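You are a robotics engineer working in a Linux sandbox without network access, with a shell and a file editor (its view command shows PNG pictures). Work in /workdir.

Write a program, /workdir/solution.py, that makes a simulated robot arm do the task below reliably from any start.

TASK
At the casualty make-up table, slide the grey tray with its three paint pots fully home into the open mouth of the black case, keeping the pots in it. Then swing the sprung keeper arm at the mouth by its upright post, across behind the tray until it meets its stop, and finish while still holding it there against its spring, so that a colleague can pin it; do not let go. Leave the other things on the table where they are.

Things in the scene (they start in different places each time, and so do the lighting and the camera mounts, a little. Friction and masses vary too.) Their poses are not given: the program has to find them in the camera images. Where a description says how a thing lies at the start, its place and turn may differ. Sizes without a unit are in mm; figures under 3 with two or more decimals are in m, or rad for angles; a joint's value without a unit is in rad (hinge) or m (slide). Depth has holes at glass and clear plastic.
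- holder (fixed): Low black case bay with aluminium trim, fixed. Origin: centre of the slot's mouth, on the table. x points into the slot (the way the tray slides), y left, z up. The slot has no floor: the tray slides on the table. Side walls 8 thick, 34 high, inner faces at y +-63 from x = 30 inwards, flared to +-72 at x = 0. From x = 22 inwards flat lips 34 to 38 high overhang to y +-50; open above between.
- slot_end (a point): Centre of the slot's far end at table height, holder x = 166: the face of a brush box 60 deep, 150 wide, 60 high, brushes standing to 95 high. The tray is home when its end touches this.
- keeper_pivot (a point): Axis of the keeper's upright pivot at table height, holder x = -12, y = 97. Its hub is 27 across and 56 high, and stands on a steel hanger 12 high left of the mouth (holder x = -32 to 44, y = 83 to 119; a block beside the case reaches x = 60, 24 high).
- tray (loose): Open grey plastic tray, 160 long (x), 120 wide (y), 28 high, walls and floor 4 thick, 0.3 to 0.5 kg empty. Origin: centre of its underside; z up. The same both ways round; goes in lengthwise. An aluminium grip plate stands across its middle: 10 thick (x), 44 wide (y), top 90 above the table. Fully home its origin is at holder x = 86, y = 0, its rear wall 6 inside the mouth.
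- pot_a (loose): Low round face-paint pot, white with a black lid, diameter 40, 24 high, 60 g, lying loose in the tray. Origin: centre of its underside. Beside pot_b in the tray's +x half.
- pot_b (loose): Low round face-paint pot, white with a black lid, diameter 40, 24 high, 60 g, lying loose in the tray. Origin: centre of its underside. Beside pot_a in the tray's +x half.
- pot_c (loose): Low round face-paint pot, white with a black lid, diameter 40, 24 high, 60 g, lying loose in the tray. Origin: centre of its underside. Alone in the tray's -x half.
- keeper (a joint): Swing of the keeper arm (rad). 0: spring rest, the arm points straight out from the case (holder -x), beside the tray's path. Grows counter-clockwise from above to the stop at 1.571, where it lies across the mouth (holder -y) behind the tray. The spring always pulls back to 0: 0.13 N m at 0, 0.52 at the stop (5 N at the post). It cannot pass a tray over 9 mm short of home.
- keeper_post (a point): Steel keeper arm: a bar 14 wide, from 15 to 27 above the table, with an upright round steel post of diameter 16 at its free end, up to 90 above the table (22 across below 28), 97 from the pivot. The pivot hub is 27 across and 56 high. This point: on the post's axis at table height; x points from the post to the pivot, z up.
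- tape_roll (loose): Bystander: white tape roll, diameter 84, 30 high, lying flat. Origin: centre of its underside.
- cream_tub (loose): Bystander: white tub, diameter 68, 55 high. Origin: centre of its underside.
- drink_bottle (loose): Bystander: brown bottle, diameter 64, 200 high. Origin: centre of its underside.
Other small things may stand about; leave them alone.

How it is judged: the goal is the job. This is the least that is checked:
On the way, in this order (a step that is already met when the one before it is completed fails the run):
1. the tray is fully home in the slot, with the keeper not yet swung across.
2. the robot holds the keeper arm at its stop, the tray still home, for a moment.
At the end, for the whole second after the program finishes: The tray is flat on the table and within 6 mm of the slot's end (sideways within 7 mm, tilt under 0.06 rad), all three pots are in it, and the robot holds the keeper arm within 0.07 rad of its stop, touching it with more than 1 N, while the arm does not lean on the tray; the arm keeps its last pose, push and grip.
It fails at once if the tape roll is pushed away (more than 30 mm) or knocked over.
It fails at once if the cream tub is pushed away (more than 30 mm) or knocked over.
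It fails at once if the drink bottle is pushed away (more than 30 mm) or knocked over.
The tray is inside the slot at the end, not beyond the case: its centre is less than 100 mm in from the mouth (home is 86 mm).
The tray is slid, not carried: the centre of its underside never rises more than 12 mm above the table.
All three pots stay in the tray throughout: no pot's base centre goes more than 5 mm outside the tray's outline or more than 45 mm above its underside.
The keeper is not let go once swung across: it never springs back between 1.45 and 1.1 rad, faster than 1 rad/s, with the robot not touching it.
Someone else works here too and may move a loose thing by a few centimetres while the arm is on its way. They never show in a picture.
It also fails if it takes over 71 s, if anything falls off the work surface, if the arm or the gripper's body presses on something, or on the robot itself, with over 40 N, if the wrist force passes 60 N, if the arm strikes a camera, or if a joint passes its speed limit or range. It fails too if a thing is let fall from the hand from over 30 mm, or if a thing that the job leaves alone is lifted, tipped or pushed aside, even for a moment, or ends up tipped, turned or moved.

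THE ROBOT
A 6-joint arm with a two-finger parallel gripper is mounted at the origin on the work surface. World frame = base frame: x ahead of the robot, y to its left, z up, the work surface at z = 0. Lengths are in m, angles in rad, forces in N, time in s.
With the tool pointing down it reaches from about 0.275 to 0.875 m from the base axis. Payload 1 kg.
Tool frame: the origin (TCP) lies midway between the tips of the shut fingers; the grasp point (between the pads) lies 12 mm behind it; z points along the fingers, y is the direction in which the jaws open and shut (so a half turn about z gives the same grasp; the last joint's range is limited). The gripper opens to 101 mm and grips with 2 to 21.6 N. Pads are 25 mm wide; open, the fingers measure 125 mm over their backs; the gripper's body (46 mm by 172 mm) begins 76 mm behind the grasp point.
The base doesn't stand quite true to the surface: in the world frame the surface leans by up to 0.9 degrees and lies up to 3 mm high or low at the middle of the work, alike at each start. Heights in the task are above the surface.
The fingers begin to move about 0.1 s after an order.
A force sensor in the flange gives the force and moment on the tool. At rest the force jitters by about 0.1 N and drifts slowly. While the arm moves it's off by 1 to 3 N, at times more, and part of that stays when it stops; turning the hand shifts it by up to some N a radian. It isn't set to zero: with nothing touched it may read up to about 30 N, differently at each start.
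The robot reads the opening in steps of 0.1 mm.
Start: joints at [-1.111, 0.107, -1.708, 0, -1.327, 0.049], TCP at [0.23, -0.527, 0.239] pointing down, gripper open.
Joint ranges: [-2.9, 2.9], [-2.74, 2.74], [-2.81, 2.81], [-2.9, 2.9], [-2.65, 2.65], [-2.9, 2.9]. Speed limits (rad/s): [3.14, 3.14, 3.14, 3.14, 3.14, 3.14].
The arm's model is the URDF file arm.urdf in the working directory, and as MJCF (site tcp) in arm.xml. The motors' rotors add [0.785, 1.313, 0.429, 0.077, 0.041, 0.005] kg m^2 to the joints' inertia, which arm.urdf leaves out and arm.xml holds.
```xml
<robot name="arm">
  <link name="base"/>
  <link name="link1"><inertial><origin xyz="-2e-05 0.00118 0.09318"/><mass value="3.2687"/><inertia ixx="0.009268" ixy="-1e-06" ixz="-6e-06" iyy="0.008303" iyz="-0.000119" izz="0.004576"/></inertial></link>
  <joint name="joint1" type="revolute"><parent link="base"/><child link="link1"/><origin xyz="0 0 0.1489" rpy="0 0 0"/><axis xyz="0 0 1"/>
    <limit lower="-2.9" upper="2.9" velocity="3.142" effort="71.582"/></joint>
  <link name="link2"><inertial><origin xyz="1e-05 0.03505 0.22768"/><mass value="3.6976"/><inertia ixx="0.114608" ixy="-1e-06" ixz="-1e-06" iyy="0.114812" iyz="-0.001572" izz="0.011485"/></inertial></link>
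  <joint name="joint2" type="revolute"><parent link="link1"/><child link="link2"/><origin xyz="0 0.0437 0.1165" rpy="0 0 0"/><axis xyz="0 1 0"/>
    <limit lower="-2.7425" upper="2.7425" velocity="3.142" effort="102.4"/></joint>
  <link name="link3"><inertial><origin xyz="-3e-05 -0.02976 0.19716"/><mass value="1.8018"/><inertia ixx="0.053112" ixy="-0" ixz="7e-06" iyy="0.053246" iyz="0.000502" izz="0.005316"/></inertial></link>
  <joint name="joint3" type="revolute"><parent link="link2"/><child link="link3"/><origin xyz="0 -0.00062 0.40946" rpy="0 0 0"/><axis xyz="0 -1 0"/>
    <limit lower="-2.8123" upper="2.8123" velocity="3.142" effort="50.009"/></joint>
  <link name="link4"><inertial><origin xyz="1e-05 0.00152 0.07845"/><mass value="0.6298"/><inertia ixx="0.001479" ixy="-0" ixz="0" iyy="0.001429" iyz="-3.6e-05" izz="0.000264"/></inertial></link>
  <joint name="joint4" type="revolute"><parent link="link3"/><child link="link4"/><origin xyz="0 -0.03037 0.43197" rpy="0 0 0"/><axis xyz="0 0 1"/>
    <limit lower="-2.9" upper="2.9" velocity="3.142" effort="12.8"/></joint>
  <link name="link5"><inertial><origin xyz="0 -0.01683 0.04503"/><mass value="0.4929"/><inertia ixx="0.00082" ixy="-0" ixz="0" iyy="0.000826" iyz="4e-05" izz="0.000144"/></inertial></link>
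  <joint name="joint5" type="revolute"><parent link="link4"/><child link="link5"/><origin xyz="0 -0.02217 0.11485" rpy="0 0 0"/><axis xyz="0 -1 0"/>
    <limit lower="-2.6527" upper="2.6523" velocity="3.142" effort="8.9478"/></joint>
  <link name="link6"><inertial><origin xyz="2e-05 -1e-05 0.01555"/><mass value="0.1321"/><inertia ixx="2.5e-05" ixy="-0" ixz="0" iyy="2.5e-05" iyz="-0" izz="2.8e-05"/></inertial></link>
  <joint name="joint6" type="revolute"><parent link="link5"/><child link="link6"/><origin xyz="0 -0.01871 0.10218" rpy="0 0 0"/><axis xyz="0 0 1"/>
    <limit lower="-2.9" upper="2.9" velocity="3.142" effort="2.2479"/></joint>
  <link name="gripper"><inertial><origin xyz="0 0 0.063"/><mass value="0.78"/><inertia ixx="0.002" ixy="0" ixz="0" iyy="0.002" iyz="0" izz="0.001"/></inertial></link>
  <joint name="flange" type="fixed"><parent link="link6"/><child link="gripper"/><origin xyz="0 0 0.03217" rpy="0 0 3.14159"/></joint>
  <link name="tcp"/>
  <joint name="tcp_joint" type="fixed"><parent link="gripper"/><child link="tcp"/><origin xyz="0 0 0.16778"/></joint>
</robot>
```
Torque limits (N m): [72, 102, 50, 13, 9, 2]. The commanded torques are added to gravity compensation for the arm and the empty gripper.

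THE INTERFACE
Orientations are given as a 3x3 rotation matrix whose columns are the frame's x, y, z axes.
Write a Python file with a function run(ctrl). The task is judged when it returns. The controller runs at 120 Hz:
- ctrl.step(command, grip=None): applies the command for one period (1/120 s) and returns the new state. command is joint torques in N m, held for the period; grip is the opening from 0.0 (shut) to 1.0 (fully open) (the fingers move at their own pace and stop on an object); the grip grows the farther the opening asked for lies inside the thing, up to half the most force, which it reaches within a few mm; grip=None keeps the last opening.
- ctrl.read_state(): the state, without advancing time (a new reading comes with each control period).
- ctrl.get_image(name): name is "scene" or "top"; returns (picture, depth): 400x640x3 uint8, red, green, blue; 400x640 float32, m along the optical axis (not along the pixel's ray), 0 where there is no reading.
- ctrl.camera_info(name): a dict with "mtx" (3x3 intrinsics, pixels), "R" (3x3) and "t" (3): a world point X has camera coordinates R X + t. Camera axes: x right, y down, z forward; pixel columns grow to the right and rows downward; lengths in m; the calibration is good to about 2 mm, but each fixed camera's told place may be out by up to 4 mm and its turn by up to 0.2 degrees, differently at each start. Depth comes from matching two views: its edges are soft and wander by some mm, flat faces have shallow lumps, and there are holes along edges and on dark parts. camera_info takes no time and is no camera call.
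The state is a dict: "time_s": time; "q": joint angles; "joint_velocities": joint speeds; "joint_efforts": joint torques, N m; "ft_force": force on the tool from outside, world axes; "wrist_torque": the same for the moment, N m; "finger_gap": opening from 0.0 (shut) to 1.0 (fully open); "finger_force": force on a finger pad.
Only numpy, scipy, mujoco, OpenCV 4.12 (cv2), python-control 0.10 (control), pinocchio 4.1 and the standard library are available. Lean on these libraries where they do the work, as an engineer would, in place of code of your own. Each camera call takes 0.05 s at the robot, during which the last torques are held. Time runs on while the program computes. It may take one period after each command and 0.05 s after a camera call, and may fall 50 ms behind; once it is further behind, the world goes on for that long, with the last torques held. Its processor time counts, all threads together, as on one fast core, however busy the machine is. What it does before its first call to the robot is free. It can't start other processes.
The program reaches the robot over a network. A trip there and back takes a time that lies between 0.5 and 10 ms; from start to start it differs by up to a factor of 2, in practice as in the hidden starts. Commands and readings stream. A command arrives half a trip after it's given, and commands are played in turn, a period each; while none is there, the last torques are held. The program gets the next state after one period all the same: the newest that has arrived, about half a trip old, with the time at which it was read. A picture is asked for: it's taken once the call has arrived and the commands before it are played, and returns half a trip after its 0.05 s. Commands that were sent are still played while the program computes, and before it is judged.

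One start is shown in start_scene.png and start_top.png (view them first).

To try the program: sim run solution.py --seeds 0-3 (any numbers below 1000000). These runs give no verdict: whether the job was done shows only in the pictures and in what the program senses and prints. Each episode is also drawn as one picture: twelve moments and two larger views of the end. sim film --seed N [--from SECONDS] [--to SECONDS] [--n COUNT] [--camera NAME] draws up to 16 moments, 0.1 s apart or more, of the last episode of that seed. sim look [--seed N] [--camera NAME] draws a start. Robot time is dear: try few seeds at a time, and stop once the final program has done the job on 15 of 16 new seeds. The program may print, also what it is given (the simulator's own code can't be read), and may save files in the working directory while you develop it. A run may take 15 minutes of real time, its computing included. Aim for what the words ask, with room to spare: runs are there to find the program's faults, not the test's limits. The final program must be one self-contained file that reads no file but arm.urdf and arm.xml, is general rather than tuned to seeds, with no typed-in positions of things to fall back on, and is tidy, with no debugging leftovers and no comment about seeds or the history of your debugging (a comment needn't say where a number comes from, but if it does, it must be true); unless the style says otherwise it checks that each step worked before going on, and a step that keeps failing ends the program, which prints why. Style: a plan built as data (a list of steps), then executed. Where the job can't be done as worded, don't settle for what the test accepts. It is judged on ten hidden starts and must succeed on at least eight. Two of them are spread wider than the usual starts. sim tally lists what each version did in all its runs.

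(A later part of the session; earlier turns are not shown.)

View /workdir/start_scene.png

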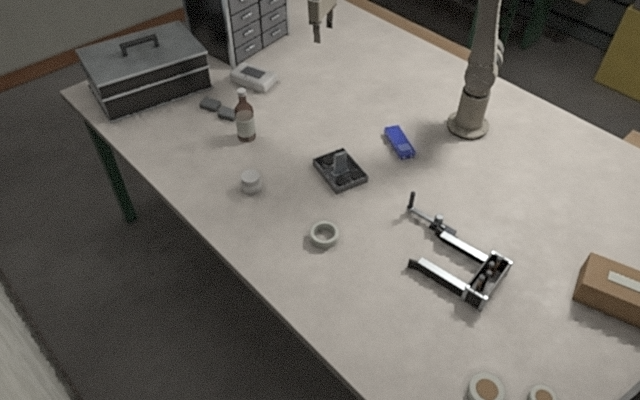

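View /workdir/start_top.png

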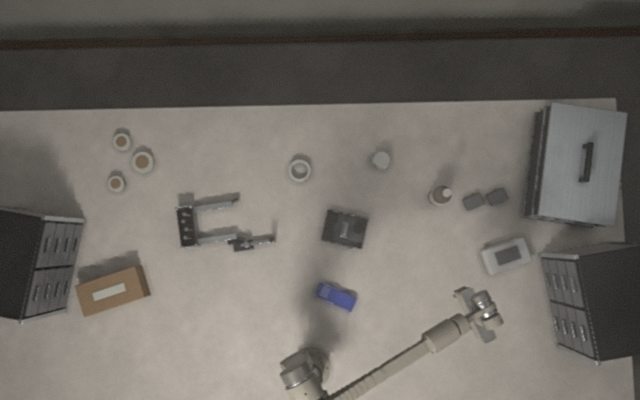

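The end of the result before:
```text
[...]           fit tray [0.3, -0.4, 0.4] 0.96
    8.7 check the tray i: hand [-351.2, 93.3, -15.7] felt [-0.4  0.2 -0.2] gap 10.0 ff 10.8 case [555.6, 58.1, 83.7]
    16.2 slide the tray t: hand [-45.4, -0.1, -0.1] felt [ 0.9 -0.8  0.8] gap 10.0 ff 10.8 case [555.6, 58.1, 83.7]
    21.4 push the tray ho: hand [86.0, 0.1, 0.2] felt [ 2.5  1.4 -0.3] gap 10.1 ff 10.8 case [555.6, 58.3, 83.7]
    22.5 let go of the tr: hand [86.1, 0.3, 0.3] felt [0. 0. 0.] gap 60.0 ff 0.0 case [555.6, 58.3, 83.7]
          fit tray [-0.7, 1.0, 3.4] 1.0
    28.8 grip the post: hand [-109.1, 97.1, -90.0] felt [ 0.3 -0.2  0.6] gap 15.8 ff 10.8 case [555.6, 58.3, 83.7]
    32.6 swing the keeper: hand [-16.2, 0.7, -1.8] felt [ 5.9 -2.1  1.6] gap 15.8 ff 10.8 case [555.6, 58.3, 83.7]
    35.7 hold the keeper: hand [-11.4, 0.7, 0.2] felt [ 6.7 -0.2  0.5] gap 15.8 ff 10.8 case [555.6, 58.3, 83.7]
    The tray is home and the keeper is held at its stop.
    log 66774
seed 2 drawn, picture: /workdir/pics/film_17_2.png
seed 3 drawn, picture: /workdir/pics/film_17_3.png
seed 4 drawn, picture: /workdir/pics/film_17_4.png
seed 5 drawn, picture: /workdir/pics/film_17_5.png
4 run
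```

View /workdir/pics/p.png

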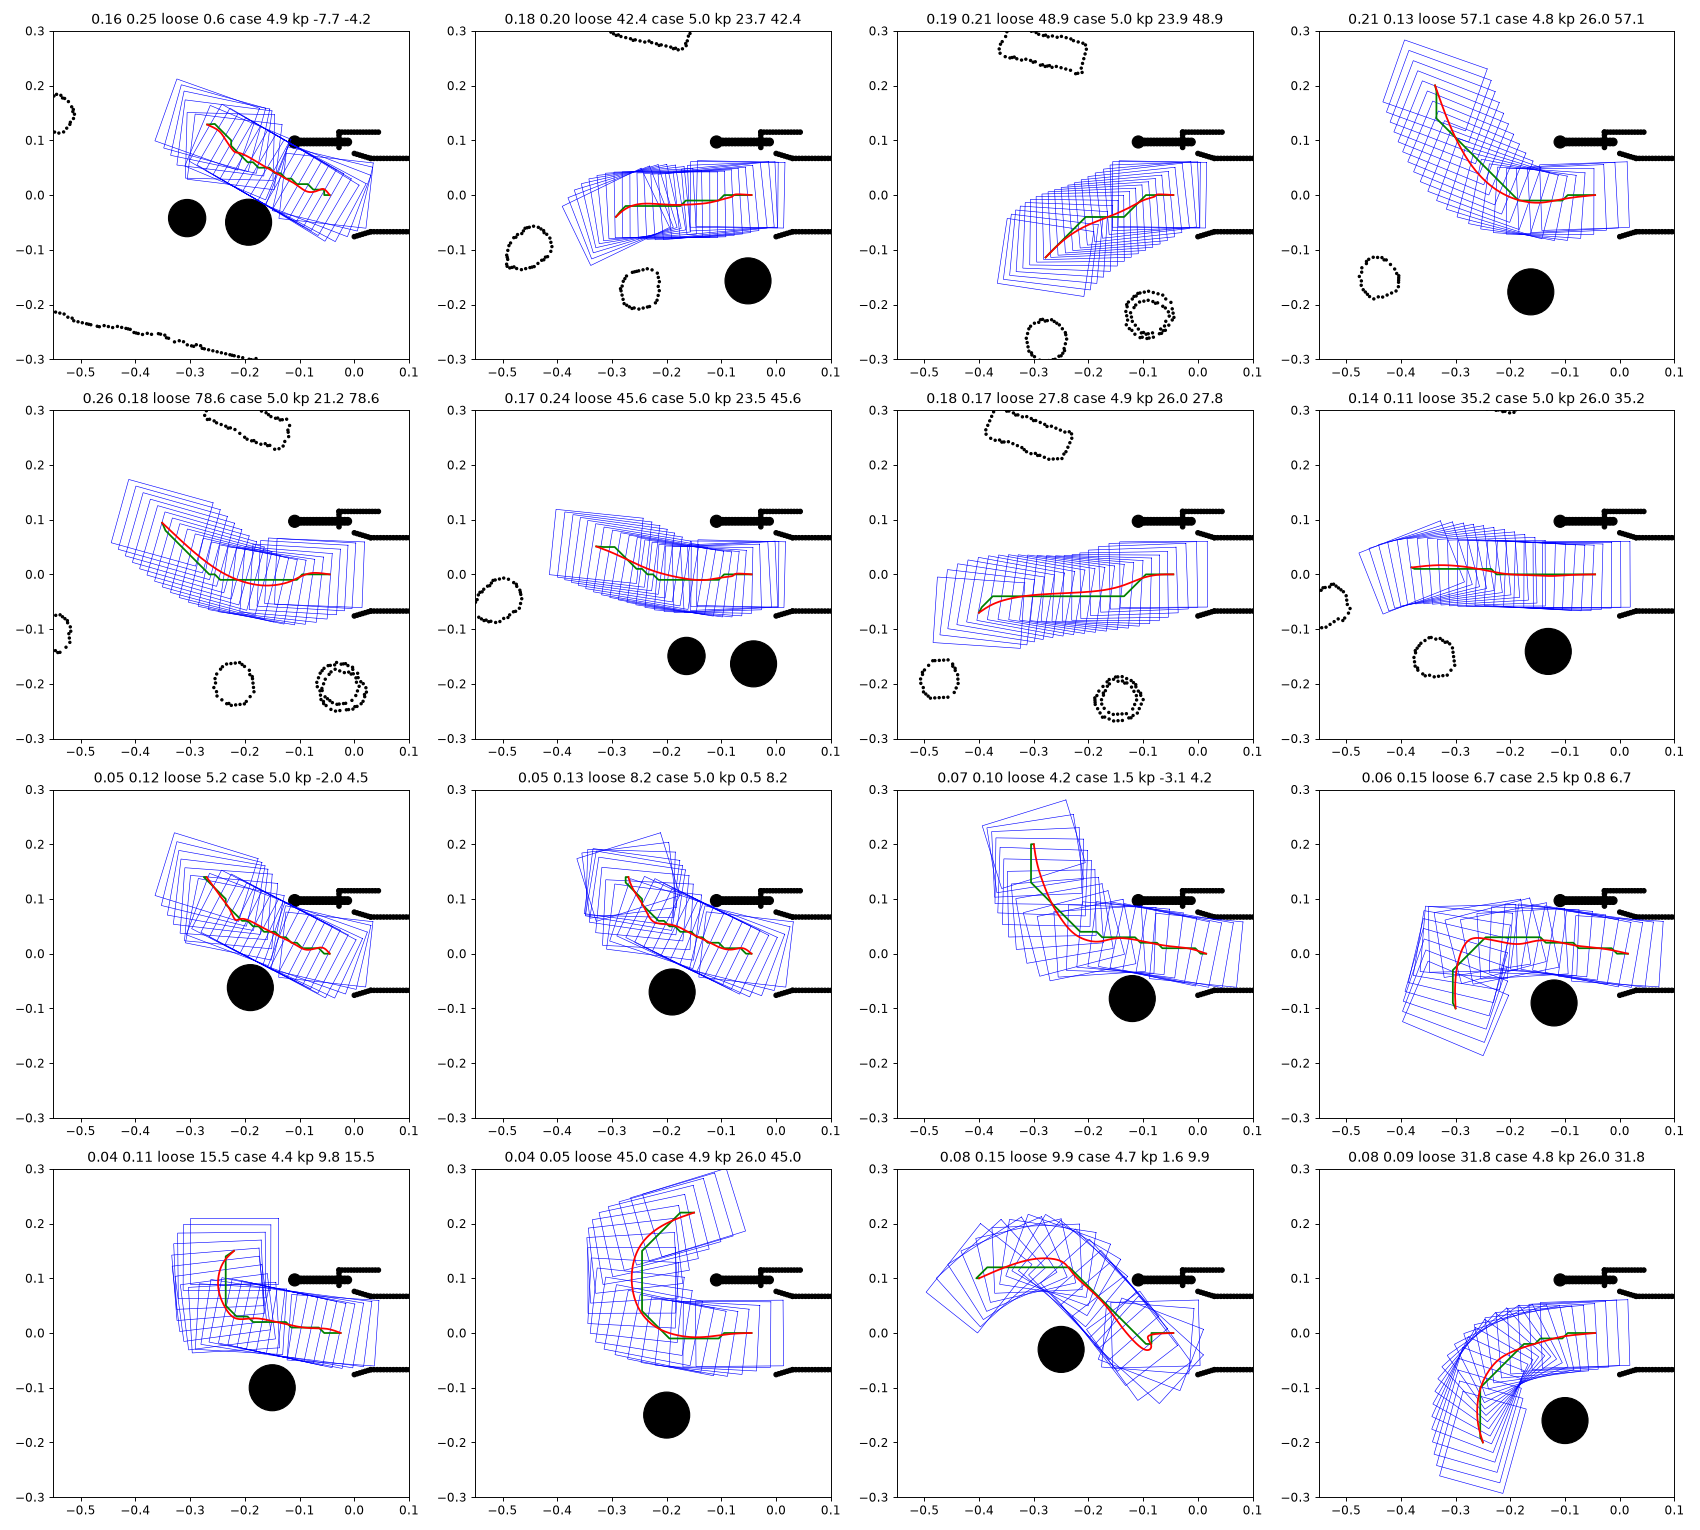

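```bash
cd /workdir; for s in 9 14 36 8 54 22; do sim run dbg.py --seeds $s; done; sim tally | tail -3
```

```text
seed 9: ran (39.08 s, 2.57 s of it while the program computed)
  peaks (forces smoothed over 0.04 s; joint_speed as a share of its limit): {'wrist_N': 13.46, 'joint_speed': 0.33}
  printed:
    0.2 find the case: case [673.1, -1.4, 98.0] d [-5.0, 4.4, 0.1]
    1.8 survey the table: tray [-258.2, 75.2, 11.3] room [ 12.8  11.8   4.7   5.  169.3]
          fit tray [-0.8, 0.4, 0.6] 0.99
    9.6 grip the plate: hand [-258.8, 74.8, 11.4] felt [0.1 1.2 0.8] gap 10.0 ff 10.8 case [673.1, -1.4, 98.0]
          fit tray [0.1, 0.5, 1.0] 0.98
    9.6 check the tray i: hand [-258.2, 75.7, 11.4] felt [0.1 1.2 0.8] gap 10.0 ff 10.8 case [674.0, -1.9, 98.0]
    18.3 slide the tray t: hand [-46.1, -0.8, 0.1] felt [ 1.1 -0.2  1.2] gap 10.0 ff 10.8 case [674.0, -1.9, 98.0]
    23.5 push the tray ho: hand [86.0, -1.3, 0.0] felt [ 1.1 -0.1 -0.7] gap 10.0 ff 10.8 case [674.4, -4.8, 98.0]
    24.6 let go of the tr: hand [86.1, -0.7, 0.0] felt [0. 0. 0.] gap 60.0 ff 0.0 case [674.4, -4.8, 98.0]
          fit tray [-0.8, -3.1, 1.1] 0.99
    30.9 grip the post: hand [-109.1, 100.0, 89.8] felt [0.3 0.4 0.2] gap 15.8 ff 10.8 case [674.4, -4.8, 98.0]
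    34.7 swing the keeper: hand [-16.3, 3.8, -1.8] felt [ 0.2 -3.   0.6] gap 15.8 ff 10.8 case [674.4, -4.8, 98.0]
    37.8 hold the keeper: hand [-11.5, 3.6, 0.1] felt [ 5.8 -1.1 -0.3] gap 15.8 ff 10.8 case [674.4, -4.8, 98.0]
    The tray is home and the keeper is held at its stop.
    log 56913
seed 9 drawn, picture: /workdir/pics/film_18_9.png
1 run
seed 14: ran (41.88 s, 1.94 s of it while the program computed)
  peaks (forces smoothed over 0.04 s; joint_speed as a share of its limit): {'wrist_N': 13.79, 'joint_speed': 0.34}
  printed:
    0.2 find the case: case [675.5, 146.0, 100.5] d [4.0, 3.3, -0.1]
    1.3 survey the table: tray [-249.3, 252.0, -0.9] room [  6.1   5.8   2.6   3.6 167.6]
          fit tray [-0.6, -0.1, 0.1] 0.99
    8.9 grip the plate: hand [-249.9, 251.7, -0.9] felt [0.  0.8 0.1] gap 10.0 ff 10.8 case [675.5, 146.0, 100.5]
          fit tray [2.1, 1.7, -2.0] 0.98
    8.9 check the tray i: hand [-247.2, 253.6, -0.9] felt [0.  0.8 0.1] gap 10.0 ff 10.8 case [677.9, 143.7, 100.5]
    22.3 slide the tray t: hand [14.4, 0.0, -0.1] felt [ 0.4 -0.   0.8] gap 10.0 ff 10.8 case [677.9, 143.7, 100.5]
    26.3 push the tray ho: hand [86.0, 1.9, -0.2] felt [ 2.1  0.  -0.6] gap 10.0 ff 10.8 case [678.2, 142.1, 100.5]
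    27.3 let go of the tr: hand [86.0, 1.9, -0.2] felt [0. 0. 0.] gap 60.0 ff 0.0 case [678.2, 142.1, 100.5]
          fit tray [-1.8, 3.8, -0.2] 0.99
    33.7 grip the post: hand [-109.0, 98.3, 89.7] felt [1.1 0.3 0.2] gap 15.8 ff 10.8 case [678.2, 142.1, 100.5]
    37.5 swing the keeper: hand [-16.8, 0.7, -1.7] felt [4.5 0.4 0.5] gap 15.8 ff 10.8 case [678.2, 142.1, 100.5]
    40.6 hold the keeper: hand [-11.6, 0.5, 0.1] felt [ 6.4  2.3 -0.9] gap 15.8 ff 10.8 case [678.2, 142.1, 100.5]
    The tray is home and the keeper is held at its stop.
    log 91870
seed 14 drawn, picture: /workdir/pics/film_19_14.png
1 run
seed 36: ran (42.23 s, 2.61 s of it while the program computed)
  peaks (forces smoothed over 0.04 s; joint_speed as a share of its limit): {'wrist_N': 13.73, 'joint_speed': 0.35}
  printed:
    0.2 find the case: case [663.7, 68.4, 86.6] d [2.4, 8.0, 0.6]
    1.6 survey the table: tray [-216.4, 206.1, 21.6] room [  6.    6.    2.2   3.3 175.2]
          fit tray [-0.1, 0.9, -0.5] 0.98
    9.4 grip the plate: hand [-216.5, 205.7, 21.5] felt [-0.6 -0.2 -0.4] gap 10.0 ff 10.8 case [663.7, 68.4, 86.6]
          fit tray [2.5, 1.0, -1.2] 0.97
    9.4 check the tray i: hand [-214.5, 208.0, 21.5] felt [-0.6 -0.2 -0.4] gap 10.0 ff 10.8 case [665.9, 66.3, 86.6]
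    22.6 slide the tray t: hand [14.4, -0.2, -0.1] felt [1.2 0.7 0.6] gap 10.0 ff 10.8 case [665.9, 66.3, 86.6]
    26.7 push the tray ho: hand [86.0, -0.6, 0.5] felt [ 2.2 -0.9  0.5] gap 10.1 ff 10.8 case [666.0, 67.2, 86.6]
    27.7 let go of the tr: hand [85.8, -0.5, 0.5] felt [0. 0. 0.] gap 60.0 ff 0.0 case [666.0, 67.2, 86.6]
          fit tray [-0.4, -1.6, 3.6] 0.99
    34.1 grip the post: hand [-109.1, 94.2, -90.0] felt [-0.5 -0.  -0.6] gap 15.8 ff 10.8 case [666.0, 67.2, 86.6]
    37.9 swing the keeper: hand [-17.0, -0.7, -1.7] felt [3.5 3.  0.4] gap 15.8 ff 10.8 case [666.0, 67.2, 86.6]
    40.9 hold the keeper: hand [-11.5, -0.9, 0.1] felt [5.5 1.6 0. ] gap 15.8 ff 10.8 case [666.0, 67.2, 86.6]
    The tray is home and the keeper is held at its stop.
    log 99644
seed 36 drawn, picture: /workdir/pics/film_20_36.png
1 run
seed 8: ran (11.57 s, 3.76 s of it while the program computed)
  peaks (forces smoothed over 0.04 s; joint_speed as a share of its limit): {'wrist_N': 1.81, 'joint_speed': 0.07}
  printed:
    0.2 find the case: case [693.4, 66.2, 98.1] d [6.7, 4.4, 0.5]
    Could not survey the table: the way to the slot is too narrow for the tray: it would push something aside (room on the best route: -15 mm).
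    Could not survey the table: the way to the slot is too narrow for the tray: it would push something aside (room on the best route: -17 mm).
    Could not survey the table: the way to the slot is too narrow for the tray: it would push something aside (room on the best route: -18 mm).
    Giving up: the job is not done.
    log 728
seed 8 drawn, picture: /workdir/pics/film_21_8.png
1 run
seed 54: ran (11.58 s, 3.82 s of it while the program computed)
  peaks (forces smoothed over 0.04 s; joint_speed as a share of its limit): {'wrist_N': 1.8, 'joint_speed': 0.07}
  printed:
    0.2 find the case: case [684.0, 49.5, 92.4] d [-4.9, 6.5, -0.2]
    Could not survey the table: the way to the slot is too narrow for the tray: it would push something aside (room on the best route: -13 mm).
    Could not survey the table: the way to the slot is too narrow for the tray: it would push something aside (room on the best route: -13 mm).
    Could not survey the table: the way to the slot is too narrow for the tray: it would push something aside (room on the best route: -16 mm).
    Giving up: the job is not done.
    log 71975
seed 54 drawn, picture: /workdir/pics/film_22_54.png
1 run
seed 22: ran (36.17 s, 1.73 s of it while the program computed)
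  peaks (forces smoothed over 0.04 s; joint_speed as a share of its limit): {'wrist_N': 13.4, 'joint_speed': 0.34}
  printed:
    0.2 find the case: case [624.7, 143.5, 94.4] d [-9.2, 4.0, 0.2]
    1.4 survey the table: tray [-278.0, 27.1, 9.9] room [ 23.2  32.    4.3   5.  214.1]
          fit tray [0.4, -0.9, -0.0] 0.99
    9.1 grip the plate: hand [-278.6, 26.8, 10.2] felt [ 0.6 -0.3 -0.4] gap 10.0 ff 10.8 case [624.7, 143.5, 94.4]
          fit tray [-0.2, -0.9, -1.0] 0.97
    9.1 check the tray i: hand [-278.0, 26.2, 10.2] felt [ 0.6 -0.3 -0.4] gap 10.0 ff 10.8 case [624.2, 142.9, 94.4]
    15.3 slide the tray t: hand [-45.5, 0.0, -0.1] felt [ 0.9 -0.3  1. ] gap 10.0 ff 10.8 case [624.2, 142.9, 94.4]
    20.6 push the tray ho: hand [86.0, 0.5, 0.0] felt [ 1.9  0.2 -0.7] gap 10.0 ff 10.7 case [624.3, 141.1, 94.4]
    21.6 let go of the tr: hand [86.1, 0.5, 0.1] felt [0. 0. 0.] gap 60.0 ff 0.0 case [624.3, 141.1, 94.4]
          fit tray [0.7, 0.4, 2.5] 0.99
    28.0 grip the post: hand [-109.0, 94.6, -90.0] felt [-0.7 -0.1 -0.5] gap 15.8 ff 10.8 case [624.3, 141.1, 94.4]
    31.8 swing the keeper: hand [-17.1, -2.4, -1.6] felt [ 6.   4.6 -1. ] gap 15.8 ff 10.8 case [624.3, 141.1, 94.4]
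    34.9 hold the keeper: hand [-11.5, -2.6, 0.1] felt [4.8 1.  0.8] gap 15.8 ff 10.8 case [624.3, 141.1, 94.4]
    The tray is home and the keeper is held at its stop.
    log 52956
seed 22 drawn, picture: /workdir/pics/film_23_22.png
1 run
version 6, dbg.py: 1 runs, on seeds 0; peak wrist force 14 N, highest fall 0 mm, largest shift of a thing to be left alone 0 mm
version 7, dbg.py: 10 runs, on seeds 2-5,8-9,14,22,36,54; peak wrist force 14 N, highest fall 0 mm, largest shift of a thing to be left alone 0 mm
The program as it stands hasn't run.
```

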